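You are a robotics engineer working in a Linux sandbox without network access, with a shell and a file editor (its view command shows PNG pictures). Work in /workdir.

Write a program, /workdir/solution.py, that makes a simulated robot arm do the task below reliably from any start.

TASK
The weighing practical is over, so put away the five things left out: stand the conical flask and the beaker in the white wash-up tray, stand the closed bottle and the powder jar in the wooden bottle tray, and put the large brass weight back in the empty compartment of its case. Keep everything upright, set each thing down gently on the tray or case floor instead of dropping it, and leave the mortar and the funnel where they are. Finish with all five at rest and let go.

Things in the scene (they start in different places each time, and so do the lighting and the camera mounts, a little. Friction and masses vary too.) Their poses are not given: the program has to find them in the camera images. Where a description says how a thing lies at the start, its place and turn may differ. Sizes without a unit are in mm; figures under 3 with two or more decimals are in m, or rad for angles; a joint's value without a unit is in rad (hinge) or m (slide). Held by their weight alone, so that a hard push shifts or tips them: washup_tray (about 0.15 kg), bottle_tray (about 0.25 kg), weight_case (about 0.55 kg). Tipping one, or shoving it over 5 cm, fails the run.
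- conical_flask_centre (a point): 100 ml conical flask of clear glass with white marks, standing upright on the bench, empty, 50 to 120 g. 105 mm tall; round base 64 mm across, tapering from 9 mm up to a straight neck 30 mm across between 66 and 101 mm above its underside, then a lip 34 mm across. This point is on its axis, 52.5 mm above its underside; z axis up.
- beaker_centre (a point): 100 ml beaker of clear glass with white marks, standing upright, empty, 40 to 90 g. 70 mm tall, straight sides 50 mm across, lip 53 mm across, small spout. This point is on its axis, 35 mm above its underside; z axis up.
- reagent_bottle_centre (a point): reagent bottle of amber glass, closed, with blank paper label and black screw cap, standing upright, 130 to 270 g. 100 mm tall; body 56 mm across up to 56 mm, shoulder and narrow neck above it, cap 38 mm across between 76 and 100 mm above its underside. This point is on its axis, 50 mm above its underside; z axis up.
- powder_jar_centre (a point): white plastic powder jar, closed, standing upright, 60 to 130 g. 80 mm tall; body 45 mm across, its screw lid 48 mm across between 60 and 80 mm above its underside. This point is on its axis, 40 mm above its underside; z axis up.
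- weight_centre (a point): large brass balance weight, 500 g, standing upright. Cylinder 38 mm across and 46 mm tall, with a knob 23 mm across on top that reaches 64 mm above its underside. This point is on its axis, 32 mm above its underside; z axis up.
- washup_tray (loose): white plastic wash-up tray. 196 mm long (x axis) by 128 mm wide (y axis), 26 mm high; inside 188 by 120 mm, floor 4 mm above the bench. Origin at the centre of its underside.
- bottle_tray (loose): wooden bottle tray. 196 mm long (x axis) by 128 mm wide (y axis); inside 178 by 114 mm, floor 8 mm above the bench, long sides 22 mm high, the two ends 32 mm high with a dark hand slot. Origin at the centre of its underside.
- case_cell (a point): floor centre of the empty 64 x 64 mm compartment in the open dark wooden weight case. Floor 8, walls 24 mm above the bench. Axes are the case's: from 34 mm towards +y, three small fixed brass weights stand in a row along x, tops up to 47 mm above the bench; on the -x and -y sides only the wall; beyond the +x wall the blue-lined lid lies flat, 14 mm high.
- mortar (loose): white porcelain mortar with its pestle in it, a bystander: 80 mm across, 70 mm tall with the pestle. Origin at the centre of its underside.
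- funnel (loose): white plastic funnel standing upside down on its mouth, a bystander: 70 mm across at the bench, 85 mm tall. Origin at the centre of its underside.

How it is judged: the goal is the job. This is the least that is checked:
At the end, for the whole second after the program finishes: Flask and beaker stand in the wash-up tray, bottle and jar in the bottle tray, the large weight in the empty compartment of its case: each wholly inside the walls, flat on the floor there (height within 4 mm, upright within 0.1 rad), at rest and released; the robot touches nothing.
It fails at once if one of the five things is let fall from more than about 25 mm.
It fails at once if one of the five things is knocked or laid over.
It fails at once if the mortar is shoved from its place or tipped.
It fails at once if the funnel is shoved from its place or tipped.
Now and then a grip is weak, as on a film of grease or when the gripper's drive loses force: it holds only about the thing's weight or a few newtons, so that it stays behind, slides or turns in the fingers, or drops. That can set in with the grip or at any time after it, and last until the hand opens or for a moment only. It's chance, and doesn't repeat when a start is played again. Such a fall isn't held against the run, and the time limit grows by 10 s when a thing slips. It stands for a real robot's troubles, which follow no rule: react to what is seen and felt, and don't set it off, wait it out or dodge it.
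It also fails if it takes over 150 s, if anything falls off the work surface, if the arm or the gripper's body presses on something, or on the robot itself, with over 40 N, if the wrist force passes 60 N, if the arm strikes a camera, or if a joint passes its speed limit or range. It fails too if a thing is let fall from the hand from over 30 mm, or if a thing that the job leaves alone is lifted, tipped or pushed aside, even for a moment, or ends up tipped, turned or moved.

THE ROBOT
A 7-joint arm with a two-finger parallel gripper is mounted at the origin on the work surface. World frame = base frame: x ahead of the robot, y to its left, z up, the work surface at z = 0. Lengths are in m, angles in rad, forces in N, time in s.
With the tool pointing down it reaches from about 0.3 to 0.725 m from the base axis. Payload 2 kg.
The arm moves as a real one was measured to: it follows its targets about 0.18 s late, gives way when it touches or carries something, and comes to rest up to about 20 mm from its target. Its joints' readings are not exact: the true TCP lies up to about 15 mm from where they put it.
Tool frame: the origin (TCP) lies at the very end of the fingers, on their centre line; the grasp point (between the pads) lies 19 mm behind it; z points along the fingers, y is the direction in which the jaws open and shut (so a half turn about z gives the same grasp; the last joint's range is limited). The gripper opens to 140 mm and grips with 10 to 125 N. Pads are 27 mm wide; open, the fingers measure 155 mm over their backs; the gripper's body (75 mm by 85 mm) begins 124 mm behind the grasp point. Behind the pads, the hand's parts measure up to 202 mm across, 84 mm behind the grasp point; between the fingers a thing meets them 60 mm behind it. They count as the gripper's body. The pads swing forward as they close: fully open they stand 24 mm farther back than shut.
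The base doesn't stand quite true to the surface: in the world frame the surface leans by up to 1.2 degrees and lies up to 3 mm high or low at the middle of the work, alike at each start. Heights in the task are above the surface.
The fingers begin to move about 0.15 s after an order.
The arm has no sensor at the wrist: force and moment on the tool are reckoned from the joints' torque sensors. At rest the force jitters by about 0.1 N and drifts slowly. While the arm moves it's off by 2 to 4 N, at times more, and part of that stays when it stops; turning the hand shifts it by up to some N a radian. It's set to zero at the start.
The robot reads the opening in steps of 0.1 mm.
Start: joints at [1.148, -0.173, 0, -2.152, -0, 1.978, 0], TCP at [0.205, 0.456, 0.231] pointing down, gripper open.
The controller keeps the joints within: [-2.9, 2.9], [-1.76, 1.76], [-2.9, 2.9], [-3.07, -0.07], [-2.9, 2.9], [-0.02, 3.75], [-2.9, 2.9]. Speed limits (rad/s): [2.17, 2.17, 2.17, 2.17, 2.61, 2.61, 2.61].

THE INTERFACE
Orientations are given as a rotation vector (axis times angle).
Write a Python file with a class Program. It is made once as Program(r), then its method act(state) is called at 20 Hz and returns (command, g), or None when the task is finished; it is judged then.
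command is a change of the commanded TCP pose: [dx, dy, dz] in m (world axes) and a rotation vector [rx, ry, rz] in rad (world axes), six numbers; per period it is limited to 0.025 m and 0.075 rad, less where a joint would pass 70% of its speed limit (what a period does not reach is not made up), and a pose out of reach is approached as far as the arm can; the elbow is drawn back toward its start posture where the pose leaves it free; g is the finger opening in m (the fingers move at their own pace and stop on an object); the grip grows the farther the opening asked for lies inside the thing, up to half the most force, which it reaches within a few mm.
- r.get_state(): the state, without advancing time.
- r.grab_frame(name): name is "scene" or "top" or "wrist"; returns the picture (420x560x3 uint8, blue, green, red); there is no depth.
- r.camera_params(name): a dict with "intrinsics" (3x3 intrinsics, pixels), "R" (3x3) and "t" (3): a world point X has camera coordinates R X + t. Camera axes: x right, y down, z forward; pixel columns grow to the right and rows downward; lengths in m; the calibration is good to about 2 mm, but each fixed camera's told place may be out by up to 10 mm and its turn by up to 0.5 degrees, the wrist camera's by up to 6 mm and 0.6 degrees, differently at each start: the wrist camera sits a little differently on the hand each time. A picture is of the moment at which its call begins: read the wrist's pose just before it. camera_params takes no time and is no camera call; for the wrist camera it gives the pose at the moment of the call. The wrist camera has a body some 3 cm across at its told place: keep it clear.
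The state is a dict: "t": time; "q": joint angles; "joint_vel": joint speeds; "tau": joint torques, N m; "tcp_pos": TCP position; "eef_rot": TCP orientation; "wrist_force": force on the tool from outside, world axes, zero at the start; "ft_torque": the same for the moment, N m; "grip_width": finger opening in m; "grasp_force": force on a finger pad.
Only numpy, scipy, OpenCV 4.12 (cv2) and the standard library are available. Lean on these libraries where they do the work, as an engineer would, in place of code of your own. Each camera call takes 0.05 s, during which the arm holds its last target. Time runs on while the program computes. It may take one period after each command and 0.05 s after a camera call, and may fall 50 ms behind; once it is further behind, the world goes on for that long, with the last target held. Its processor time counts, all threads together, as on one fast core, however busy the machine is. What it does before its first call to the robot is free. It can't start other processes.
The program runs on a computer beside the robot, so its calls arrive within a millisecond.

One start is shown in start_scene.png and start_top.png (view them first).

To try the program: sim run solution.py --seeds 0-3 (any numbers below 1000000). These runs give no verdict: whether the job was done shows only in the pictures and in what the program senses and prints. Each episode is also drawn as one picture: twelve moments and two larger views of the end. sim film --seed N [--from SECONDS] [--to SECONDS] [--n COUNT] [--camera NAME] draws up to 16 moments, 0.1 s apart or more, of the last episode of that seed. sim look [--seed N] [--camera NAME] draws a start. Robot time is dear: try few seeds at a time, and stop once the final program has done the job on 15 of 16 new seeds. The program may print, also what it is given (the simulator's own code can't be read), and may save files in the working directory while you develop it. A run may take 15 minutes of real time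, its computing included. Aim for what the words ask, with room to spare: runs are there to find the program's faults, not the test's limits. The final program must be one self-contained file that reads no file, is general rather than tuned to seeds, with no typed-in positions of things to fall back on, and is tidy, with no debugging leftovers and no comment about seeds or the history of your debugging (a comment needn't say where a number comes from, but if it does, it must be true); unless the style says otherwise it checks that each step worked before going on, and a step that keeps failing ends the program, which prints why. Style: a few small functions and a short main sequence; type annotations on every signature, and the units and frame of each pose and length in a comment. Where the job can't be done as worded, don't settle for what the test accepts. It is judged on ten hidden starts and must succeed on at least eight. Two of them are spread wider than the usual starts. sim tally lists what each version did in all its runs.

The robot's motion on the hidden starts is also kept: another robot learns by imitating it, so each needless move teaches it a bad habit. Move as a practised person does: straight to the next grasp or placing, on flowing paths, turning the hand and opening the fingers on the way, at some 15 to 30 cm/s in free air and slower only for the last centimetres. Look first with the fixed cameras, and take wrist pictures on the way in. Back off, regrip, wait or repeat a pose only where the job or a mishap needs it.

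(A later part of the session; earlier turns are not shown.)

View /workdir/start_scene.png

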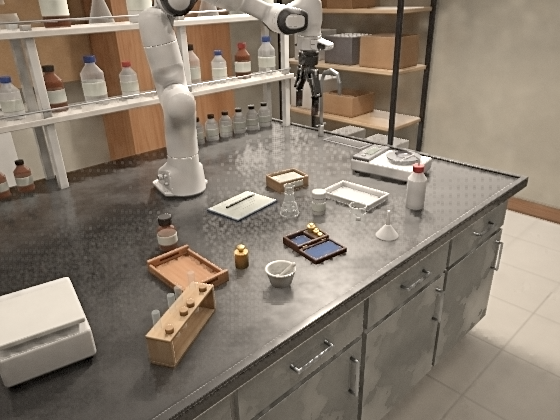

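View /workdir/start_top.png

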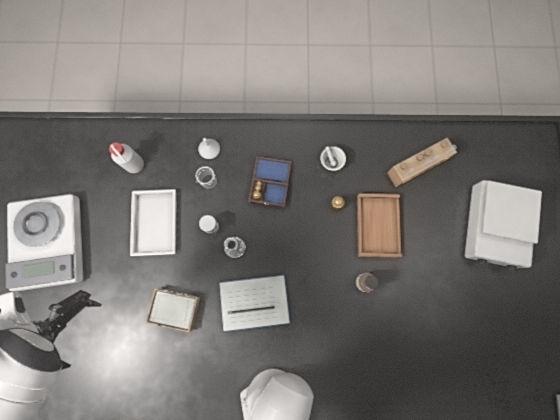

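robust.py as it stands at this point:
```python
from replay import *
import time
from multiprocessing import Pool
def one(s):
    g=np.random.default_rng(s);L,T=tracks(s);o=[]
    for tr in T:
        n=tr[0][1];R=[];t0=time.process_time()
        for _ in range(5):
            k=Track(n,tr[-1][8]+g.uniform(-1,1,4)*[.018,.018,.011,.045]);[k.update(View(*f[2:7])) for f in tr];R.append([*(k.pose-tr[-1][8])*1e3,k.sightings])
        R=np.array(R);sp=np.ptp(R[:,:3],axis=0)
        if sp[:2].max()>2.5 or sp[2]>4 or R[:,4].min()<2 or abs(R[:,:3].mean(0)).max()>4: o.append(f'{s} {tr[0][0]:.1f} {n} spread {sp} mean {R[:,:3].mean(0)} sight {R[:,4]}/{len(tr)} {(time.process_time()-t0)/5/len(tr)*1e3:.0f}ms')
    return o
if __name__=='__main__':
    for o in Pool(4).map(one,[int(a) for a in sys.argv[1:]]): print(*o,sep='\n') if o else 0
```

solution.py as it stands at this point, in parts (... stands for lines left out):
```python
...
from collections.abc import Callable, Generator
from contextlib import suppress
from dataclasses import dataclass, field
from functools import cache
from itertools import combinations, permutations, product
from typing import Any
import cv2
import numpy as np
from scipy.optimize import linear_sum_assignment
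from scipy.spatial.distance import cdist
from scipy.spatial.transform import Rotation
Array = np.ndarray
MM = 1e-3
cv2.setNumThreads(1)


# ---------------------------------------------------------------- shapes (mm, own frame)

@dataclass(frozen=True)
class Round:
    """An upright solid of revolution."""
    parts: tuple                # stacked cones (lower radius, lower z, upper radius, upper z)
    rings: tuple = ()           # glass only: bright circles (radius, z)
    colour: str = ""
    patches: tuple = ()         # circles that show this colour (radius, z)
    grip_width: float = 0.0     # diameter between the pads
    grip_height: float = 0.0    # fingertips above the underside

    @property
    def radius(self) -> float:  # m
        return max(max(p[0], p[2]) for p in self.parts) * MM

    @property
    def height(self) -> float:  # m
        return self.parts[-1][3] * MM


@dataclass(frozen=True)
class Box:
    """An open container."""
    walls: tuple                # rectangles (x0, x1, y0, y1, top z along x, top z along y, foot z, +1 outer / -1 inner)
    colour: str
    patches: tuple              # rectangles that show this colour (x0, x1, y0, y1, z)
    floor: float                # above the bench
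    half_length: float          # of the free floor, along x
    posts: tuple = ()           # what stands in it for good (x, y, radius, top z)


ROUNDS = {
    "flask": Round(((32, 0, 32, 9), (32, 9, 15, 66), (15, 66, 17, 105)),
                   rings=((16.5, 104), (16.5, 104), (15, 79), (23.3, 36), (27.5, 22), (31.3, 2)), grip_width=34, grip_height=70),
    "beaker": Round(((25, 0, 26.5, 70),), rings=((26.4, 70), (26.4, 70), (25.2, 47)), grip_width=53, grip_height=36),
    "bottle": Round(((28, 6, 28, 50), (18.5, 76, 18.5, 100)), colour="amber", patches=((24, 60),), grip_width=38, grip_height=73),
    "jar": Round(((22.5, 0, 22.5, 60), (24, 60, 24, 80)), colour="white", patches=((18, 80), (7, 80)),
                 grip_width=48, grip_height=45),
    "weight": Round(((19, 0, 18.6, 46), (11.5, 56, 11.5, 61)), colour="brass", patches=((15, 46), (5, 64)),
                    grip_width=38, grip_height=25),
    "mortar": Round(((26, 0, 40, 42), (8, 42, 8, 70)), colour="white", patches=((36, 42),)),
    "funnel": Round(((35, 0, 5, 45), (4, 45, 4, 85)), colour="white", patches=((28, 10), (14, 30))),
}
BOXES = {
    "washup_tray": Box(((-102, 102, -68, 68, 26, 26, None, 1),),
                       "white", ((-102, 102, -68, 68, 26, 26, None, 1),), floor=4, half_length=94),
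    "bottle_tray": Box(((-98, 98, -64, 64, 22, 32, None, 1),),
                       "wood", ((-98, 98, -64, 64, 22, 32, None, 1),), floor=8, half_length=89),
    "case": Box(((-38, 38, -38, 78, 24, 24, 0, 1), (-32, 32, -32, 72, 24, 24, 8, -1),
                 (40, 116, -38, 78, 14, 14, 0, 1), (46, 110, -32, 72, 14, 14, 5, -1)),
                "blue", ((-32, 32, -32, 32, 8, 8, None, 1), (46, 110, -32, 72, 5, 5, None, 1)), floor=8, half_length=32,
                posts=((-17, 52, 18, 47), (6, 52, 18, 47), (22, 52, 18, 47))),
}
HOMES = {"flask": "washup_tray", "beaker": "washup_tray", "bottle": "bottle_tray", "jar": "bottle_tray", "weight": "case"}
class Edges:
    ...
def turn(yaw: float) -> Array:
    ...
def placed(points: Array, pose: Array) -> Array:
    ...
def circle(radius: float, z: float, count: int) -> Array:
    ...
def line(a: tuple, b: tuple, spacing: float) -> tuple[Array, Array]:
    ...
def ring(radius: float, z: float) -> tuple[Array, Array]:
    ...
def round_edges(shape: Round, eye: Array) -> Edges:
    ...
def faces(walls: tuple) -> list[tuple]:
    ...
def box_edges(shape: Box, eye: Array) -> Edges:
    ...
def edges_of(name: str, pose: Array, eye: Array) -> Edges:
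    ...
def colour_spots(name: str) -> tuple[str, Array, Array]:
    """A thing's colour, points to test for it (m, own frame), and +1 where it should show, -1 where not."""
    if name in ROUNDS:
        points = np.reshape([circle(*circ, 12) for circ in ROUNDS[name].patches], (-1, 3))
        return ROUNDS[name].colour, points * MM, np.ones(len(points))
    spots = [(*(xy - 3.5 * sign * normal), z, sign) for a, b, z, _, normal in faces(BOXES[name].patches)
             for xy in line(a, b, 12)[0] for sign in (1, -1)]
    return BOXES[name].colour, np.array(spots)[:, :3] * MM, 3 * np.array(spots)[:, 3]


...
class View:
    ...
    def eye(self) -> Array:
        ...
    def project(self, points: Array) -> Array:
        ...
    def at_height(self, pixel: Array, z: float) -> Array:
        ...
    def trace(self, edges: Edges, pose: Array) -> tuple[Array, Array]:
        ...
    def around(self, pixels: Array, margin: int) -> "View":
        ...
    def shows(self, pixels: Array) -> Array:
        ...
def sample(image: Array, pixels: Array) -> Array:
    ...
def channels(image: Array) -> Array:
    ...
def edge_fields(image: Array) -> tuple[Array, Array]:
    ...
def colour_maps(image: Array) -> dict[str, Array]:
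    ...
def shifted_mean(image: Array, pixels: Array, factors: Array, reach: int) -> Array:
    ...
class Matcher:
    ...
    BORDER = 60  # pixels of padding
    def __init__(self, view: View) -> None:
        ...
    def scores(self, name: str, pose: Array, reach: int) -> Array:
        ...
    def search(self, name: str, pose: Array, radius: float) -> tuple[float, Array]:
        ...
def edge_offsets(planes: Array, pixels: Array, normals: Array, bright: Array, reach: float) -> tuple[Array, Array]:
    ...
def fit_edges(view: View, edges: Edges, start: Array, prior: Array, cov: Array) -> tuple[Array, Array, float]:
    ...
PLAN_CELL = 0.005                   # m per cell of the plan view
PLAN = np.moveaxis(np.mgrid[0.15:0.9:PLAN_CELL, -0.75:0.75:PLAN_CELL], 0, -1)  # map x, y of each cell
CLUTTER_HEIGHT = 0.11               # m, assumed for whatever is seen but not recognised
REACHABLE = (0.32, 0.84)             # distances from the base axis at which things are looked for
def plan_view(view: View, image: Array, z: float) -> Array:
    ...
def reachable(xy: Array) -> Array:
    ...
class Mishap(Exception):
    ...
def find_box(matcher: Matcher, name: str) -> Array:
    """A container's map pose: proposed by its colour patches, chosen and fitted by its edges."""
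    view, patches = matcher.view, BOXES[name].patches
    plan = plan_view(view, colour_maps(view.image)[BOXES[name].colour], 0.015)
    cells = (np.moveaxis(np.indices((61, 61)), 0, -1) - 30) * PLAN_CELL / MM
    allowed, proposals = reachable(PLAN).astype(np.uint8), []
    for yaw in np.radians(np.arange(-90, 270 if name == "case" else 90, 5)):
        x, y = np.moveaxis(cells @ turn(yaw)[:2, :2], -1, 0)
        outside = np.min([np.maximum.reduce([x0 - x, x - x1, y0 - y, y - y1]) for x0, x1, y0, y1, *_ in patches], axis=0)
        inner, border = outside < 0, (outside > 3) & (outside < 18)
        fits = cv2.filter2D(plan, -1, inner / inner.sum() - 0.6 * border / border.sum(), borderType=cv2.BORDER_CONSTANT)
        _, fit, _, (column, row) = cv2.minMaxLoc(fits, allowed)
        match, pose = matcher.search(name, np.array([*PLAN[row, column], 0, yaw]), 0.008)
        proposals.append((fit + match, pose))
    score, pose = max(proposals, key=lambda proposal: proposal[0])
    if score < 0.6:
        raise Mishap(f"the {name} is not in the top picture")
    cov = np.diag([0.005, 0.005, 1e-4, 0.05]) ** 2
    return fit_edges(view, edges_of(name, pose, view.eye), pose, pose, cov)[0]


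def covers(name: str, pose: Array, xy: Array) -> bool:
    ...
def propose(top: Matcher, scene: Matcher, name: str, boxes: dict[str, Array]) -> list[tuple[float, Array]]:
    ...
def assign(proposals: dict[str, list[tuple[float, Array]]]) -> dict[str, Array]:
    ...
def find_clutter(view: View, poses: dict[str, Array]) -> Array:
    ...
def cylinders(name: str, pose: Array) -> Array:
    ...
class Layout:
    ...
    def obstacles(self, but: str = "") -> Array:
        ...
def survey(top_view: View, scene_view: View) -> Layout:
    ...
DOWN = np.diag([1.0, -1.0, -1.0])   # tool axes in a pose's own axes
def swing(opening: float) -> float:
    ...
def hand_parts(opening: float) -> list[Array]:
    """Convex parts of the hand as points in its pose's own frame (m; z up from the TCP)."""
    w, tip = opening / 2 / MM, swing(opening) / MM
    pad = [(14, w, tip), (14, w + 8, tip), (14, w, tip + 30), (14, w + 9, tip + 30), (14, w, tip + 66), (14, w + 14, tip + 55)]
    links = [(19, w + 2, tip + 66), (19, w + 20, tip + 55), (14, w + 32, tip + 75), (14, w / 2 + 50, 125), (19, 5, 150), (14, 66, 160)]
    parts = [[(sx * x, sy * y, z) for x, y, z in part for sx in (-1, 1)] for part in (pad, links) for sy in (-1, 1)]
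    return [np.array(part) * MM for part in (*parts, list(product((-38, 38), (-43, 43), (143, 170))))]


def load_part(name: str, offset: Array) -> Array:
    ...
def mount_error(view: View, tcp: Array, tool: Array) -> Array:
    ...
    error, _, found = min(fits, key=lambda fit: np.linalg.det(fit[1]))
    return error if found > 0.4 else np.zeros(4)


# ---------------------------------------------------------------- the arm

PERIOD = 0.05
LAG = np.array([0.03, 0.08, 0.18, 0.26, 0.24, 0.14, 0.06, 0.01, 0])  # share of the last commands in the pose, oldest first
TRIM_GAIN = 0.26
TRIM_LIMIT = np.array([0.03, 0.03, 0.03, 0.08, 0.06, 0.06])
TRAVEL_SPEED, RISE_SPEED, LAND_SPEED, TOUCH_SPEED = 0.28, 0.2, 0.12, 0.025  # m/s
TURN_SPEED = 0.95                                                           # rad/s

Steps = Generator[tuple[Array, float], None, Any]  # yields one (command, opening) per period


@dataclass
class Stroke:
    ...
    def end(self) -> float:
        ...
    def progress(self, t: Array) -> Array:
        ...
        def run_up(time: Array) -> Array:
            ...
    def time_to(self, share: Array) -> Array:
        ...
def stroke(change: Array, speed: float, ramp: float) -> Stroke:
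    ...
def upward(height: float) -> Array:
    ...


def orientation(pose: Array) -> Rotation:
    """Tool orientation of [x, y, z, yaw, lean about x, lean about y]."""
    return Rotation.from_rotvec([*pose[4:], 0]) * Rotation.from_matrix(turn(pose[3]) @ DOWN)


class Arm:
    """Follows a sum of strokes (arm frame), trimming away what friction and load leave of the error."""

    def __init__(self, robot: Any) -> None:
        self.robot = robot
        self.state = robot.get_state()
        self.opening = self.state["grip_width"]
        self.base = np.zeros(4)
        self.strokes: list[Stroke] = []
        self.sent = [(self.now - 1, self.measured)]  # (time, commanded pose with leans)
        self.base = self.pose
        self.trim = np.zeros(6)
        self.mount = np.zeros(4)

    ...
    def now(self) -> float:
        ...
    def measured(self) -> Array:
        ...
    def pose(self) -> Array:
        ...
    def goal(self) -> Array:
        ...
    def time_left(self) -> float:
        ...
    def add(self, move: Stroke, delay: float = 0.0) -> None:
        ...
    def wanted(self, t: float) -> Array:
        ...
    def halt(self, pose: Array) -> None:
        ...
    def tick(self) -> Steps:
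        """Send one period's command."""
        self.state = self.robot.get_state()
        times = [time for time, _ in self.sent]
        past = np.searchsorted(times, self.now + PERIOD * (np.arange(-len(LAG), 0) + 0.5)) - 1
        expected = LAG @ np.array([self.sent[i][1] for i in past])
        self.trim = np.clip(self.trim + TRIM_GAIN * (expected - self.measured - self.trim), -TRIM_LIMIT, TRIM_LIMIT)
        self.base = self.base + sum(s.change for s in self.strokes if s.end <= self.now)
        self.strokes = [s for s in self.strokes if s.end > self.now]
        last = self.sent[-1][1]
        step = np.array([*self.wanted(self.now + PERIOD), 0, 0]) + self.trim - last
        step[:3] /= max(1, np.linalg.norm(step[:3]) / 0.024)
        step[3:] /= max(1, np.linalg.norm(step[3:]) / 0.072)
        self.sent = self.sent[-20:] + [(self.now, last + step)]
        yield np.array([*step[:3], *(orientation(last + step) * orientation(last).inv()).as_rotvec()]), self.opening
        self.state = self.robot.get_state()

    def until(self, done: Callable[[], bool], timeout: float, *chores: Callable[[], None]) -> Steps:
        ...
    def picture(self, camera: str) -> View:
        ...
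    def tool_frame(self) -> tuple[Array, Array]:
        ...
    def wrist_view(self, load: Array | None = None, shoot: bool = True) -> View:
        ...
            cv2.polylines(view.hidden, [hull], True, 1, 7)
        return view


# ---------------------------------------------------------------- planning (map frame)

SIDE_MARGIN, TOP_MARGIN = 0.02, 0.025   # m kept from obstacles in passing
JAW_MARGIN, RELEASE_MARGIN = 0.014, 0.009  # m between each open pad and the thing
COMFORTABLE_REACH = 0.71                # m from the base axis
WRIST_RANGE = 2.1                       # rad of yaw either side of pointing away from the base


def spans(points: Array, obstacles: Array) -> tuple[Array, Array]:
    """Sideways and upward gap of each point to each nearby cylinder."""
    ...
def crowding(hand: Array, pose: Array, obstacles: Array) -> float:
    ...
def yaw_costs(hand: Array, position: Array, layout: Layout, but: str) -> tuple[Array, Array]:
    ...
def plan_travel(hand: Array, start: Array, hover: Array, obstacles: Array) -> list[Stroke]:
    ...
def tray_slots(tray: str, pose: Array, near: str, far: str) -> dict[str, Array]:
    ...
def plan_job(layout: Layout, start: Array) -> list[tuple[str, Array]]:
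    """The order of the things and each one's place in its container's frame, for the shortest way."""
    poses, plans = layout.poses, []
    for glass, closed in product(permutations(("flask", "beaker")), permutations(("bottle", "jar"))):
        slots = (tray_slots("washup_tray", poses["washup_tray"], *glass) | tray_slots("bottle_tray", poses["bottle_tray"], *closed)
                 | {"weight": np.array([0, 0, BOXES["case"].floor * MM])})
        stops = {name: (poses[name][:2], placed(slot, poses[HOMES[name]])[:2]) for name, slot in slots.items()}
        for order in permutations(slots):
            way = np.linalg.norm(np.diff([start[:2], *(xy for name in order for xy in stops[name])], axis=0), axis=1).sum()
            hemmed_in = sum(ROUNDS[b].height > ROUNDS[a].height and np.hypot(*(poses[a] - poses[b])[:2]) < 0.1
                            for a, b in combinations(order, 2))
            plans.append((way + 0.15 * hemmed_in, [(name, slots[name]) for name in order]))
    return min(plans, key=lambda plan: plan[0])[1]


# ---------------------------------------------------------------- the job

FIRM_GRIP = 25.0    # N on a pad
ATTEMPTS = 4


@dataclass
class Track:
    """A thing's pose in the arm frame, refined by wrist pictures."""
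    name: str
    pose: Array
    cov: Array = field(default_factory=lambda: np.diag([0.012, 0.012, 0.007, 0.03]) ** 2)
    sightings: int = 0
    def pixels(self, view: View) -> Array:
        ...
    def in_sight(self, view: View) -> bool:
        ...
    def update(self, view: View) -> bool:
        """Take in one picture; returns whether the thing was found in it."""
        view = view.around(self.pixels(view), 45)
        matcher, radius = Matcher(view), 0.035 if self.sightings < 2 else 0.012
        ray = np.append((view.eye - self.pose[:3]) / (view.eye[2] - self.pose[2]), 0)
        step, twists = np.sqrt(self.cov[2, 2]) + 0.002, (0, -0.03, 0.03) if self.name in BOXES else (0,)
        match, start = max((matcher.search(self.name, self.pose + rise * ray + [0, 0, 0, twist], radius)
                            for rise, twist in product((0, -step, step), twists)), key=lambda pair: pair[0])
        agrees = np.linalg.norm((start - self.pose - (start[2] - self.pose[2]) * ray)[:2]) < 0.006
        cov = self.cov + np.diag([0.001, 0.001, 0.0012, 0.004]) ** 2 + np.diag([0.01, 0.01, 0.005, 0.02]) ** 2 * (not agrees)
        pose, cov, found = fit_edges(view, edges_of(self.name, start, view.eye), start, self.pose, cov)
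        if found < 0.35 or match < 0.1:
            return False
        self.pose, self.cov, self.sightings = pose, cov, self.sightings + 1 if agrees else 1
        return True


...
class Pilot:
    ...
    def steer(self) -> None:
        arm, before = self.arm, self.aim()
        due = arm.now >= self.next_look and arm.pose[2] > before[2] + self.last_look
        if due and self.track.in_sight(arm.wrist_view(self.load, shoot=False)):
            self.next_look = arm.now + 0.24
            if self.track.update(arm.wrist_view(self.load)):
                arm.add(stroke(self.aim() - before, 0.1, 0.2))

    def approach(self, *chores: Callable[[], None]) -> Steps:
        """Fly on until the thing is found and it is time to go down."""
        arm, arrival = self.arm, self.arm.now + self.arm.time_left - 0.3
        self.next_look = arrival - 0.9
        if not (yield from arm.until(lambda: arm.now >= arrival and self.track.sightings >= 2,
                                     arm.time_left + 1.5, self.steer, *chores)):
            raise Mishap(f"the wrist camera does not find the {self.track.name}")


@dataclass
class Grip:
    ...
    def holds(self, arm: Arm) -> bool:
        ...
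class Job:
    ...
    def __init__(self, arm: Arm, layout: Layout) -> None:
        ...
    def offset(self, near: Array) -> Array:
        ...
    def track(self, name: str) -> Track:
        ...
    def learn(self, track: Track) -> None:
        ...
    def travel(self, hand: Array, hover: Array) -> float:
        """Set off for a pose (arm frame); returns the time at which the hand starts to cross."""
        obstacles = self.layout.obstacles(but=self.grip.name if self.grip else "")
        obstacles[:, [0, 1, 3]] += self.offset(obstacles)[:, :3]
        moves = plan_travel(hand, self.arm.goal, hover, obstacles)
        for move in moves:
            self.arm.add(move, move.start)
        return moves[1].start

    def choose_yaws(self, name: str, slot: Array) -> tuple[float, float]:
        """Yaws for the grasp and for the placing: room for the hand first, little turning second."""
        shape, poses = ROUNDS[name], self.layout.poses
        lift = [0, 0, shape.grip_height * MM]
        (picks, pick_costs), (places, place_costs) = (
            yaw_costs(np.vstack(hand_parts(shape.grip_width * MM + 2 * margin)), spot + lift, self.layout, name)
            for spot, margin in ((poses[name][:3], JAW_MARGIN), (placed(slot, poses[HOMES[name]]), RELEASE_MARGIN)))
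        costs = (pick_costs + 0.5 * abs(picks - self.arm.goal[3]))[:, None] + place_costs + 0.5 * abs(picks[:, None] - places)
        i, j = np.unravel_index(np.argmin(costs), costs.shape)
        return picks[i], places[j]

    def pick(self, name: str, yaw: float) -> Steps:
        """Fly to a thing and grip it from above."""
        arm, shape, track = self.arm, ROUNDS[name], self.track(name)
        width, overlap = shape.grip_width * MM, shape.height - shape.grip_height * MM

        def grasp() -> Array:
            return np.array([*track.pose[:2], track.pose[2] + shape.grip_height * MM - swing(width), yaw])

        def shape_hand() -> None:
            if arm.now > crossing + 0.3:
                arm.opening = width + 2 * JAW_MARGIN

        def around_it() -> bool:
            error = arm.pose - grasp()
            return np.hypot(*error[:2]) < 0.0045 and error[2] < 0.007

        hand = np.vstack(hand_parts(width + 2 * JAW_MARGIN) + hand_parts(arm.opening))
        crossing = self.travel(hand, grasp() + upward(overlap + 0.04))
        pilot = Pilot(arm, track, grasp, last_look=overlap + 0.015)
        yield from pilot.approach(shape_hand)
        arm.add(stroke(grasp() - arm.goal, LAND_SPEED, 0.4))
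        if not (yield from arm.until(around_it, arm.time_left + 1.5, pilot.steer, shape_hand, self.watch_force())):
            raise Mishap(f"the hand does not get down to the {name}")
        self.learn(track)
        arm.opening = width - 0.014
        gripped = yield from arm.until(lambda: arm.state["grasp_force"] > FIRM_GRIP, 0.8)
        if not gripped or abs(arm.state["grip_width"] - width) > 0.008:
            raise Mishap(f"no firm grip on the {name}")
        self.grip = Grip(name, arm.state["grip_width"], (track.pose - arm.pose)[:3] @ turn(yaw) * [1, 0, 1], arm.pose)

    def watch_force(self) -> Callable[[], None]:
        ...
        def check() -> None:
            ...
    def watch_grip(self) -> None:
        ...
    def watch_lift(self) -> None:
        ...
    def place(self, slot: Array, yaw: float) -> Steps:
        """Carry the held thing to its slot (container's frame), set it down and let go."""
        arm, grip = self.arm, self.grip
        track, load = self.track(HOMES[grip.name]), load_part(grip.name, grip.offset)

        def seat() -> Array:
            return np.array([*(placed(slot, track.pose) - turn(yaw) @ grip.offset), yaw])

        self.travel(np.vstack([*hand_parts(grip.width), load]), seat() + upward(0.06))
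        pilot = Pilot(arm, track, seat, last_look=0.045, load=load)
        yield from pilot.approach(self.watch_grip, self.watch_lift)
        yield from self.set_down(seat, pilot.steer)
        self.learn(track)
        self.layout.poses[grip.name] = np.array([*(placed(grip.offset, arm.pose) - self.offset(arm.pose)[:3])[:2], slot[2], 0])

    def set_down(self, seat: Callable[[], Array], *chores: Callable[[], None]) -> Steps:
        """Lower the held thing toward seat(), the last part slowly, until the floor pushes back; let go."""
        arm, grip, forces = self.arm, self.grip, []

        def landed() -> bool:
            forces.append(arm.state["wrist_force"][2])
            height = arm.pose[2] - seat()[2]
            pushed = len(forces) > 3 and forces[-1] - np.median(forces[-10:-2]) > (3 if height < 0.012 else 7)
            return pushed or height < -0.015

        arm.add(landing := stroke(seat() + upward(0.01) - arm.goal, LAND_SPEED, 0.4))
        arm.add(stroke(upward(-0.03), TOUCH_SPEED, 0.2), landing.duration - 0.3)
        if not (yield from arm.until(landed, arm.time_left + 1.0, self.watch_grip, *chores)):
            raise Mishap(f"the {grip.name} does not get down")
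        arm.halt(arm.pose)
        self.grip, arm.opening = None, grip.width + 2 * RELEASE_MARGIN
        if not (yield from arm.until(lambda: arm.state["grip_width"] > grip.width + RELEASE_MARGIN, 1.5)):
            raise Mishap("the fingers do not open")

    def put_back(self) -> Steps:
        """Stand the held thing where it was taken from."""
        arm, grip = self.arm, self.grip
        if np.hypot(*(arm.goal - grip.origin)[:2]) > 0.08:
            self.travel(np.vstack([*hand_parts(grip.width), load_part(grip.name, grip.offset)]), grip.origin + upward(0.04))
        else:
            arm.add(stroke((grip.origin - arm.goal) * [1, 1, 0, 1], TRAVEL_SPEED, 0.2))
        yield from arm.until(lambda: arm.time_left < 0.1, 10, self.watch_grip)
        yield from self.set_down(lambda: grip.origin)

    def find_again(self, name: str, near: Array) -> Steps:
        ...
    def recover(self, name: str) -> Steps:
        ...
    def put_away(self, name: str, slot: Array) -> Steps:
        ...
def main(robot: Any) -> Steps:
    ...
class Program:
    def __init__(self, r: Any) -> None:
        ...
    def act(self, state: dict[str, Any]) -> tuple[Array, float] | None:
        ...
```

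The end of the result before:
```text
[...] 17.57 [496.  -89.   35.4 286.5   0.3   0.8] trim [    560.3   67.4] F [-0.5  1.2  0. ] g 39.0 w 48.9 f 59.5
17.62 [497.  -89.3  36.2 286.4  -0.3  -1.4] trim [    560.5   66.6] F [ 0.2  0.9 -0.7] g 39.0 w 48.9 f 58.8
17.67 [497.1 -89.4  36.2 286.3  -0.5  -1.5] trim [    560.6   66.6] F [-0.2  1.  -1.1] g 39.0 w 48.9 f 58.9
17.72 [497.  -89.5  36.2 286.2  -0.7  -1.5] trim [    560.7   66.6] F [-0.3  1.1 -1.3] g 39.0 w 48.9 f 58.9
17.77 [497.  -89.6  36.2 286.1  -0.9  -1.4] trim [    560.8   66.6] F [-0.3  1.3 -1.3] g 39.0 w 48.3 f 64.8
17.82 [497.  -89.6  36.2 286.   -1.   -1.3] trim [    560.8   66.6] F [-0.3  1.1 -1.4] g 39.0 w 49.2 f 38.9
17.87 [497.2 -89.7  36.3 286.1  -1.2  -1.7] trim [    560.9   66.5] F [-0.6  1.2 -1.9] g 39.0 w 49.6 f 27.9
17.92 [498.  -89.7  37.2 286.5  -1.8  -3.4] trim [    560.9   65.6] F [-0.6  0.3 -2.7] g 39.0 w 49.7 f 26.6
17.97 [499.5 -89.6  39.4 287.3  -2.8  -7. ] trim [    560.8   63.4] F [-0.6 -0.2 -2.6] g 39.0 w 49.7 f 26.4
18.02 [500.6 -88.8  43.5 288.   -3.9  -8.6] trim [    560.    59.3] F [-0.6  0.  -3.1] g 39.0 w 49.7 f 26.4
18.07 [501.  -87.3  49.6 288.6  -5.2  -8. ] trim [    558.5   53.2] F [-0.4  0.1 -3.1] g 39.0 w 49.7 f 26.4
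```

```bash
cd /workdir; python3 - <<'E'
import re
s=open('part1.py').read()
a=s.index('@dataclass(frozen=True)\nclass Box');b=s.index('ROUNDS = {')
s=s[:a]+'''@dataclass(frozen=True)
class Box:
    """An open container."""
    walls: tuple                # rectangles (x0, x1, y0, y1, top z along x, top z along y, foot z, side):
                                # side is +1 for outer faces, -1 for inner; foot z is None where it shows badly
    colour: str                 # of the walls
    floor: float                # above the bench
    half_length: float          # of the free floor, along x
    lining: str = ""            # colour inside the inner faces, if they are listed
    posts: tuple = ()           # what stands in it for good (x, y, radius, top z)


'''+s[b:]
a=s.index('BOXES = {');b=s.index('HOMES =')
s=s[:a]+'''BOXES = {
    "washup_tray": Box(((-103, 103, -69, 69, 26, 26, None, 1),), "white", floor=4, half_length=94),
    "bottle_tray": Box(((-98, 98, -64, 64, 22, 32, None, 1),), "wood", floor=8, half_length=89),
    "case": Box(((-38.4, 38.4, -38.4, 78.4, 24, 24, None, 1), (-32, 32, -32, 72, 24, 24, 8, -1),
                 (40, 117, -38.4, 78.4, 14, 14, None, 1), (46, 110, -32, 72, 14, 14, 5, -1)), "wood", floor=8,
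                half_length=32, lining="blue", posts=((-17, 52, 18, 47), (6, 52, 18, 47), (22, 52, 18, 47))),
}
'''+s[b:]
a=s.index('    spots = [(*(xy');b=s.index('    return BOXES[name].colour, np')
s=s[:a]+'''    outer = tuple(wall for wall in BOXES[name].walls if wall[-1] > 0)
    spots = [(*(xy - 3 * sign * normal), z, sign) for a, b, z, _, normal in faces(outer)
             for xy in line(a, b, 12)[0] for sign in (1, -1)]
'''+s[b:]
s=s.replace('''    view, patches = matcher.view, BOXES[name].patches
    plan = plan_view(view, colour_maps(view.image)[BOXES[name].colour], 0.015)
''','''    view, shape = matcher.view, BOXES[name]
    patches = ((-32, 32, -32, 32), shape.walls[-1]) if shape.lining else shape.walls
    plan = plan_view(view, colour_maps(view.image)[shape.lining or shape.colour], 0.015)
''').replace("((-32, 32, -32, 32), shape.walls[-1]) if shape.lining else shape.walls","shape.lining or shape.walls").replace("[shape.lining or shape.colour]",'["blue" if shape.lining else shape.colour]')
s=s.replace('''    lining: str = ""            # colour inside the inner faces, if they are listed''','''    lining: tuple = ()          # blue rectangles (x0, x1, y0, y1)''').replace('lining="blue", posts','lining=((-32, 32, -32, 32), (46, 110, -32, 72)),\n                posts').replace('270 if name == "case" else 90','270 if shape.lining else 90')
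open('part1.py','w').write(s)

s=open('part2.py').read()
s=s.replace('''    return [np.array(part) * MM for part in (*parts, list(product((-38, 38), (-43, 43), (143, 170))))]
''','''    return [np.array(part) * MM for part in parts]
''').replace('"""Convex parts of the hand as points in its pose\'s own frame (m; z up from the TCP)."""','"""Pads and links as convex sets of points in the hand pose\'s own frame (m; z up from the TCP)."""')
s=s.replace("(14, w / 2 + 50, 125), (19, 5, 150), (14, 66, 160)]","(14, w / 2 + 50, 125), (19, 5, 150), (14, 66, 160)]")
s=s.replace("0.28, 0.2, 0.12, 0.025","0.26, 0.18, 0.12, 0.025").replace("TURN_SPEED = 0.95 ","TURN_SPEED = 1.1  ").replace("0.014, 0.009  #","0.014, 0.011  #").replace("FIRM_GRIP = 25.0","FIRM_GRIP = 40.0")
s=s.replace("    sightings: int = 0","    agreeing: int = 1           # how many estimates in a row agree, the first guess included").replace("self.sightings","self.agreeing").replace("track.sightings","track.agreeing")
a=s.index("        step, twists");b=s.index("        agrees =")
s=s[:a]+'''        step, twists = np.sqrt(self.cov[2, 2]) + 0.002, (0, -0.03, 0.03) if self.name in BOXES else (0,)
        tries = [(matcher.search(self.name, self.pose + step * rise * ray + [0, 0, 0, twist], radius), 0.03 * abs(rise))
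                 for rise, twist in product((0, -1, 1), twists)]
        (match, start), _ = max(tries, key=lambda tried: tried[0][0] - tried[1])
'''+s[b:]
s=s.replace("0.035 if self.agreeing < 2 else 0.012","0.035 if self.agreeing < 3 else 0.012")
s=s.replace('''            self.next_look = arm.now + 0.24
            if self.track.update(arm.wrist_view(self.load)):
                arm.add(stroke(self.aim() - before, 0.1, 0.2))
''','''            if self.track.update(arm.wrist_view(self.load)):
                arm.add(stroke(self.aim() - before, 0.1, 0.2))
            self.next_look = arm.now + (0.14 if self.track.agreeing < 2 else 0.24)
''')
s=s.replace('''    def approach(self, *chores: Callable[[], None]) -> Steps:
        """Fly on until the thing is found and it is time to go down."""
        arm, arrival = self.arm, self.arm.now + self.arm.time_left - 0.3
        self.next_look = arrival - 0.9
''','''    def approach(self, arrival: float, *chores: Callable[[], None]) -> Steps:
        """Fly on until the thing is found and the time has come to go down."""
        arm, self.next_look = self.arm, arrival - 0.8
''')
s=s.replace('''-> float:
        """Set off for a pose (arm frame); returns the time at which the hand starts to cross."""''','''-> tuple[float, float]:
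        """Set off for a pose (arm frame); returns the times at which the crossing and the landing may begin."""''')
s=s.replace('''        moves = plan_travel(hand, self.arm.goal, hover, obstacles)
        for move in moves:
            self.arm.add(move, move.start)
        return moves[1].start
''','''        rise, cross, sink = plan_travel(hand, self.arm.goal, hover, obstacles)
        for move in (rise, cross, sink):
            self.arm.add(move, move.start)
        return cross.start, max(rise.end - 0.1, cross.end - 0.5, sink.end - sink.ramp)
''')
s=s.replace("crossing = self.travel","crossing, arrival = self.travel").replace("pilot.approach(shape_hand)","pilot.approach(arrival, shape_hand)").replace("pilot.approach(self.watch","pilot.approach(arrival, self.watch").replace("        self.travel(np.vstack([*hand_parts(grip.width), load])","        _, arrival = self.travel(np.vstack([*hand_parts(grip.width), load])")
s=s.replace("yield from self.set_down(seat, pilot.steer)","yield from self.set_down(seat, 0.012, pilot.steer)").replace("self.set_down(lambda: grip.origin)","self.set_down(lambda: grip.origin, 0.002)")
s=s.replace('''seat: Callable[[], Array], *chores: Callable[[], None]) -> Steps:
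        """Lower the held thing toward seat(), the last part slowly, until the floor pushes back; let go."""''','''seat: Callable[[], Array], doubt: float, *chores: Callable[[], None]) -> Steps:
        """Lower the held thing until the floor pushes back, slowly within doubt (m) of seat(), and let go."""''')
s=s.replace("height < -0.015","height < -doubt")
a=s.index("        arm.add(landing :=");b=s.index("        if not (yield from arm.until(landed")
s=s[:a]+'''        quick = max(0.0, (arm.goal - seat())[2] - 0.01)
        arm.add(landing := stroke(upward(-quick), LAND_SPEED, 0.4))
        arm.add(stroke(seat() - upward(doubt + 0.004) - arm.goal, TOUCH_SPEED, 0.2), landing.duration - 0.3 if quick else 0)
'''+s[b:]
s=s.replace("self.grip, arm.opening = None, grip.width + 2 * RELEASE_MARGIN","self.grip, arm.opening = None, ROUNDS[grip.name].grip_width * MM + 2 * RELEASE_MARGIN")
s=s.replace("arm.time_left < 0.1, 10","arm.time_left < 0.25, 10")
open('part2.py','w').write(s)
E
sed -i 's/\.sightings/.agreeing/g' dbg_tail.py replay.py robust.py
cat part1.py part2.py > solution.py;export OMP_NUM_THREADS=1; python3 robust.py 3 4 5 6 7 8 9 10; python3 replay.py 3 4 5 6 7 8 9 10 | grep -E 'case'
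python3 - <<'E'
from solution import *
import pickle
ims=[]
for s,k in ((5,3),(5,9),(7,20),(8,30),(9,12),(10,40)):
    t,im,K,R,tt,hid,st=pickle.load(open('data/r%d.pkl'%s,'rb'))['wv'][k];v=View(im.copy(),K,R,tt);tool=Rotation.from_rotvec(st['eef_rot']).as_matrix()
    for p in hand_parts(st['grip_width']): cv2.polylines(v.image,[cv2.convexHull(np.rint(v.project(p@DOWN@tool.T+st['tcp_pos'])).astype(np.int32))],True,(0,0,255))
    ims.append(v.image)
cv2.imwrite('m.png',np.vstack([np.hstack(ims[:3]),np.hstack(ims[3:])]))
# sideways deviation in the first 40 mm after each release
for s in range(3,11):
    L=pickle.load(open('data/r%d.pkl'%s,'rb'));t=np.array([x[6] for x in L['st']]);p=np.array([x[4] for x in L['st']]);o=[]
    for e in L['ev']:
        if e[1]=='set_down' and e[2]=='out':
            i=np.searchsorted(t,e[0]);j=i+np.argmax(p[i:,2]>p[i,2]+.04);d=(p[i:j,:3]-p[i,:3])@turn(p[i,3]);o.append((abs(d[:,:2]).max(0)*1e3).round(0))
    print(s,*o)
E
```

View /workdir/m.png

```text
3 19.1 washup_tray spread [0.  0.  0.2] mean [ 0.2 -0.3 -4.8] sight [5. 5. 6. 5. 5.]/5 11ms
4 5.9 washup_tray spread [0.  0.1 0.2] mean [ 1.3 -0.9 -5.4] sight [5. 6. 5. 5. 6.]/5 13ms
4 9.7 bottle spread [1.3 0.1 5.8] mean [ 0.3 -0.  -1.6] sight [5. 5. 5. 5. 6.]/5 8ms
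4 20.4 washup_tray spread [0.  0.  0.1] mean [-0.1 -0.6 -4.8] sight [5. 5. 5. 5. 5.]/5 11ms
5 13.1 washup_tray spread [0.1 0.6 1.4] mean [ 1.5 -1.6 -7.1] sight [4. 4. 4. 4. 4.]/6 12ms
5 21.6 case spread [ 9.5  0.9 15. ] mean [-1.2  0.3 -2.1] sight [4. 4. 4. 4. 4.]/4 20ms
5 26.8 bottle_tray spread [1.2 1.8 5.3] mean [-0.6  0.2  0.5] sight [3. 4. 2. 4. 4.]/4 12ms
6 4.9 washup_tray spread [0.1 0.1 0.9] mean [ 0.2  0.7 -4.3] sight [6. 7. 6. 6. 6.]/6 12ms
6 28.7 bottle spread [1.4 0.8 8.9] mean [-0.6  0.2  2.9] sight [5. 4. 6. 5. 4.]/5 8ms
7 6.7 case spread [0.4 0.3 4.3] mean [ 0.3  0.4 -1.1] sight [4. 4. 5. 4. 4.]/4 19ms
7 10.0 bottle spread [1.6 0.8 7.9] mean [ 0.6  0.3 -2.4] sight [6. 6. 6. 6. 6.]/6 7ms
7 32.3 washup_tray spread [0.1 0.  0.1] mean [-0.3 -0.5 -4.5] sight [5. 6. 5. 5. 5.]/5 11ms
8 11.2 washup_tray spread [0.1 0.1 0.1] mean [-0.2  0.3 -4.4] sight [4. 4. 4. 4. 4.]/4 15ms
8 31.5 bottle_tray spread [ 1.2  2.1 16.6] mean [  0.8  -1.9 -11.6] sight [2. 2. 4. 2. 2.]/4 12ms
9 6.0 washup_tray spread [0.  0.1 0.1] mean [ 1.   0.4 -4.8] sight [6. 6. 6. 6. 6.]/6 11ms
9 10.3 bottle spread [1.8 1.  7.3] mean [0.6 0.3 0.2] sight [5. 5. 6. 5. 5.]/5 7ms
9 13.5 bottle_tray spread [ 0.3  0.3 16. ] mean [-0.1 -0.  -3.1] sight [4. 4. 4. 4. 4.]/4 12ms
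9 19.6 washup_tray spread [0.5 0.3 1.9] mean [-0.3 -0.7 -5.2] sight [5. 5. 4. 4. 5.]/5 12ms
9 33.5 bottle_tray spread [ 4.1  3.5 17.8] mean [ -2.4  -2.1 -10.4] sight [5. 5. 6. 6. 7.]/6 11ms
10 19.5 washup_tray spread [0.  0.1 0.3] mean [ 1.3  0.2 -4.4] sight [5. 5. 5. 5. 5.]/5 13ms
10 32.5 washup_tray spread [0.1 0.  0.1] mean [-0.1  0.7 -4.5] sight [6. 5. 5. 5. 5.]/5 13ms
3 7.0 case [ 490.8 -481.2    0.7  181.7] 4 4 4 [14.1  2.5  1.1  0. ] z [ 0.4  0.3 -0.8 -1. ]
4 26.9 case [ 589.1  -75.6   -0.3 -148.1] 5 4 4 [2.4 1.1 0.4 0.1] z [-0.5  4.   4.4  4.6]
5 21.6 case [573.9 220.7   6.4 -62.1] 5 4 4 [5.  0.4 0.3 0.4] z [6.4 4.8 8.8 8.7]
6 18.1 case [ 442.7 -396.8    3.8  167.8] 4 4 4 [14.6  0.4  0.4  0.1] z [3.9 3.5 3.9 3.5]
7 6.7 case [ 418.3  442.7    8.6 -176.2] 4 4 4 [9.5 0.3 0.2 0.1] z [ 8.5 10.8  8.8  8.3]
8 23.9 case [ 434.6 -463.1    2.5 -222.1] 7 6 6 [6.  1.3 1.3 0.5 0.2 0.2] z [6.  3.7 3.2 2.5 1.5 1. ]
9 27.4 case [507.3 302.1  10.  114.5] 5 4 4 [1.3 0.3 0.1 0. ] z [10.1 11.1 11.4 10.7]
10 26.6 case [670.4  63.6   7.7  23.3] 5 4 4 [2.8 0.9 0.5 0.1] z [11.3 10.9  7.7  8. ]
case scale +1.1% rms 0.8 | beaker scale -0.8% rms 1.1 | washup_tray scale +0.9% rms 1.4 | flask scale +0.3% rms 1.2 | bottle scale +0.6% rms 0.7 | bottle_tray scale +0.6% rms 2.0 | jar scale +0.3% rms 1.1 | weight scale +0.4% rms 0.5 | 
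z bias {'beaker': -0.8, 'bottle': 0.3, 'bottle_tray': 2.1, 'case': 0.8, 'flask': -0.5, 'jar': 0.5, 'washup_tray': -2.2, 'weight': -0.3} rms 1.6 mean z 4.7
3 [6. 3.] [5. 3.] [6. 2.] [2. 4.] [6. 2.]
4 [6. 1.] [3. 3.] [7. 2.] [2. 8.] [6. 3.]
5 [2. 4.] [7. 3.] [2. 8.] [6. 2.] [6. 1.]
6 [2. 4.] [5. 1.] [6. 6.] [4. 5.] [5. 3.]
7 [7. 3.] [4. 6.] [1. 5.] [6. 2.] [5. 1.] [9. 3.]
8 [4. 4.] [9. 3.] [8. 1.] [2. 6.] [7. 2.]
9 [2. 5.] [2. 5.] [3. 5.] [3. 8.] [7. 2.]
10 [2. 6.] [6. 5.] [6. 4.] [4. 7.] [7. 1.]
```

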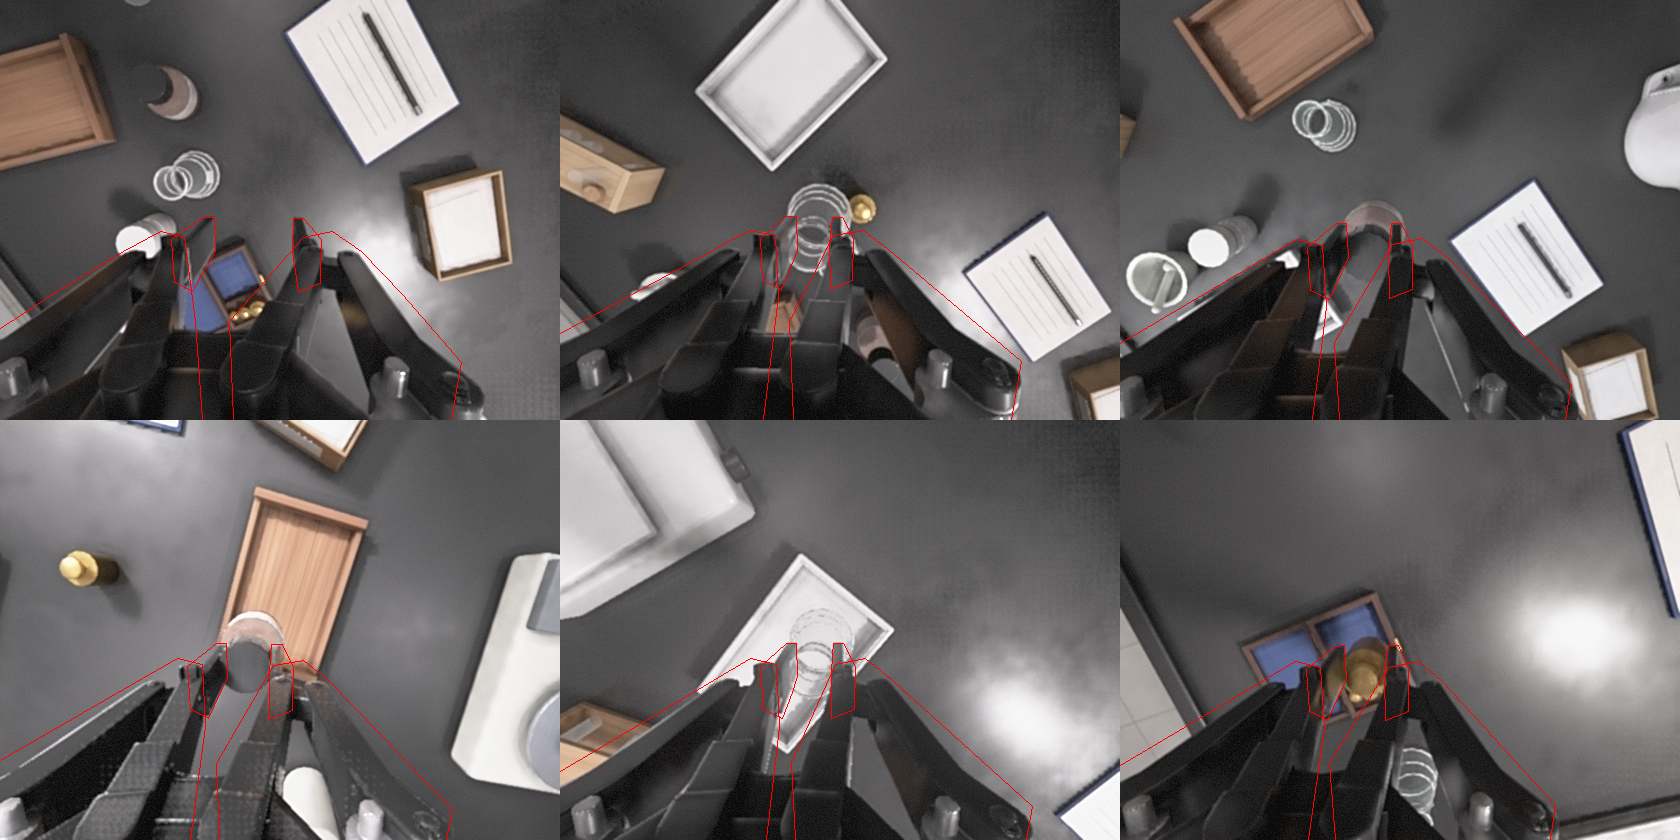

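```bash
cd /workdir; python3 - <<'E'
s=open('part2.py').read()
s=s.replace("(19, w + 20, tip + 55), (14, w + 32, tip + 75)","(14, w + 18, tip + 58), (14, w + 32, tip + 78)").replace("(19, w + 2, tip + 66)","(16, w + 2, tip + 66)")
s=s.replace("LAG = np.array([0.03, 0.08, 0.18, 0.26, 0.24, 0.14, 0.06, 0.01, 0])","LAG = np.array([0.02, 0.09, 0.2, 0.27, 0.24, 0.13, 0.04, 0.01])")
s=s.replace("TRIM_GAIN =",'''JOINT_LEAD = np.array([0, 0.06, 0, 0.06, 0.04, 0.06, 0.02])          # s by which each joint lags more than that
JOINT_FRICTION = np.array([2, 2, 3, 3, 11, 11, 9]) * 1e-3            # rad by which friction holds each back
LINKS = ((0, 0.333, 0), (0, 0, -90), (0, 0.316, 90), (0.0825, 0, 90),  # each joint's offsets along x and z (m)
         (-0.0825, 0.384, -90), (0, 0, 90), (0.088, 0, 90))            # and twist about x (degrees)
TRIM_GAIN =''')
s=s.replace('''class Arm:''','''def head_start(q: Array, tcp: Array, velocity: Array) -> Array:
    """What to add to the commanded [x, y, z, yaw, lean, lean] against the joints' friction and unequal lag."""
    axes, origin, columns = np.eye(3), np.zeros(3), []
    for (along_x, along_z, twist), angle in zip(LINKS, q):
        axes = axes @ Rotation.from_euler("x", twist, degrees=True).as_matrix()
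        origin = origin + axes @ [along_x, 0, along_z]
        axes = axes @ turn(angle)
        columns.append([*np.cross(axes[:, 2], tcp - origin), *axes[[2, 0, 1], 2]])
    jacobian = np.transpose(columns)
    speeds = np.linalg.pinv(jacobian) @ [*velocity, 0, 0]
    return jacobian @ (JOINT_FRICTION * np.tanh(speeds / 0.02) + JOINT_LEAD * speeds)


class Arm:''')
s=s.replace("        self.base = self.pose\n","        self.base, self.commanded = self.pose, self.measured\n").replace("# (time, commanded pose with leans)","# (time, commanded pose less its head start)")
a=s.index("        last = self.sent[-1][1]");b=s.index("        self.state = self.robot.get_state()\n\n    def until")
s=s[:a]+'''        wanted, last = self.wanted(self.now + PERIOD), self.commanded
        lead = head_start(self.state["q"], self.state["tcp_pos"], (self.wanted(self.now + 2 * PERIOD) - wanted) / PERIOD)
        step = np.array([*wanted, 0, 0]) + self.trim + lead - last
        step[:3] /= max(1, np.linalg.norm(step[:3]) / 0.024)
        step[3:] /= max(1, np.linalg.norm(step[3:]) / 0.072)
        self.commanded = last + step
        self.sent = self.sent[-20:] + [(self.now, self.commanded - lead)]
        yield np.array([*step[:3], *(orientation(self.commanded) * orientation(last).inv()).as_rotvec()]), self.opening
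'''+s[b:]
s=s.replace("yield from self.set_down(seat, 0.012, pilot.steer)","yield from self.set_down(seat, 0.01 + 0.6 * abs(track.pose[2] - expected), pilot.steer)").replace("self.set_down(lambda: grip.origin, 0.002)","self.set_down(lambda: grip.origin, 0.003)")
s=s.replace("grip.offset)\n\n        def seat","grip.offset)\n        expected = track.pose[2]\n\n        def seat").replace("(arm.goal - seat())[2] - 0.01)","(arm.goal - seat())[2] - doubt)").replace("3 if height < 0.012 else 7","3 if height < doubt + 0.002 else 7")
open('part2.py','w').write(s)
E
sed -i 's/((-103, 103, -69, 69,/((-102.7, 102.7, -68.7, 68.7,/' part1.py
cat part1.py part2.py > solution.py; cat > tune2.py <<'E'
exec(open('tune.py').read().split('def trial')[0])
def trial(seed):
    g=np.random.default_rng(seed);a,b=[np.array([g.uniform(.4,.7),g.uniform(-.35,.35),.05,g.uniform(-.5,.5)]) for _ in range(2)]
    m=Mock(a);arm=Arm(m);arm.add(stroke(upward(.08),.18,.35));arm.add(cr:=stroke(b-a,.26,.6),.3);arm.add(stroke(upward(-.08),.12,.4),cr.end-.5);o=[]
    def go(T):
        for c,_ in arm.until(lambda:False,T): m.step(c);o.append(arm.measured)
    go(arm.time_left+.5);O=np.array(o);late=O[len(O)//2:];e=np.hypot(*(late[:,:2]-b[:2]).T);o.clear();p=arm.pose
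    arm.add(stroke(upward(.08),.18,.35));go(1.)
    return e[late[:,2]<.09].max(),e[late[:,2]<.056].max(),.05-late[:,2].min(),O[:,2].max()-.13,np.hypot(*(np.array(o)[:,:2]-p[:2]).T).max()
F=solution.JOINT_FRICTION.copy();Ld=solution.JOINT_LEAD.copy()
for f,l in((0,0),(0,1),(1,0),(1,1),(.7,1)):
    solution.JOINT_FRICTION=F*f;solution.JOINT_LEAD=Ld*l
    r=np.array([trial(s) for s in range(12)])*1e3;print(f,l,r.mean(0).round(1),r.max(0).round(1))
q=Q0+.3;p,R,J=fk(q,.3509);v=np.array([.1,.2,.05,.3]);solution.JOINT_FRICTION=F*0;solution.JOINT_LEAD=Ld*0+1;print(head_start(q,p,v))
solution.JOINT_LEAD=Ld;print(head_start(q,p,v),(J@(Ld*(np.linalg.pinv(J)@[.1,.2,.05,0,0,.3])))[[0,1,2,5,3,4]])
E
python3 tune2.py
```

```text
0 0 [ 3.5  2.2  6.7 11.4  4.1] [ 6.1  3.6  8.3 16.6  6.1]
0 1 [4.2 1.8 0.5 3.6 3.7] [7.8 4.1 1.1 7.5 6.1]
1 0 [ 3.8  2.5  5.6 11.1  6. ] [ 5.8  3.9  7.9 15.3  9.1]
1 1 [ 2.9  1.7 -0.7  3.2  4. ] [ 4.8  3.4 -0.   6.   6.9]
0.7 1 [ 2.9  1.6 -0.4  3.4  3.8] [5.7 3.7 0.3 6.5 6. ]
[ 0.1   0.2   0.05  0.3   0.   -0.  ]
[-0.003   0.0097  0.0033  0.0155 -0.0051  0.0068] [-0.003   0.0097  0.0033  0.0155 -0.0051  0.0068]
```

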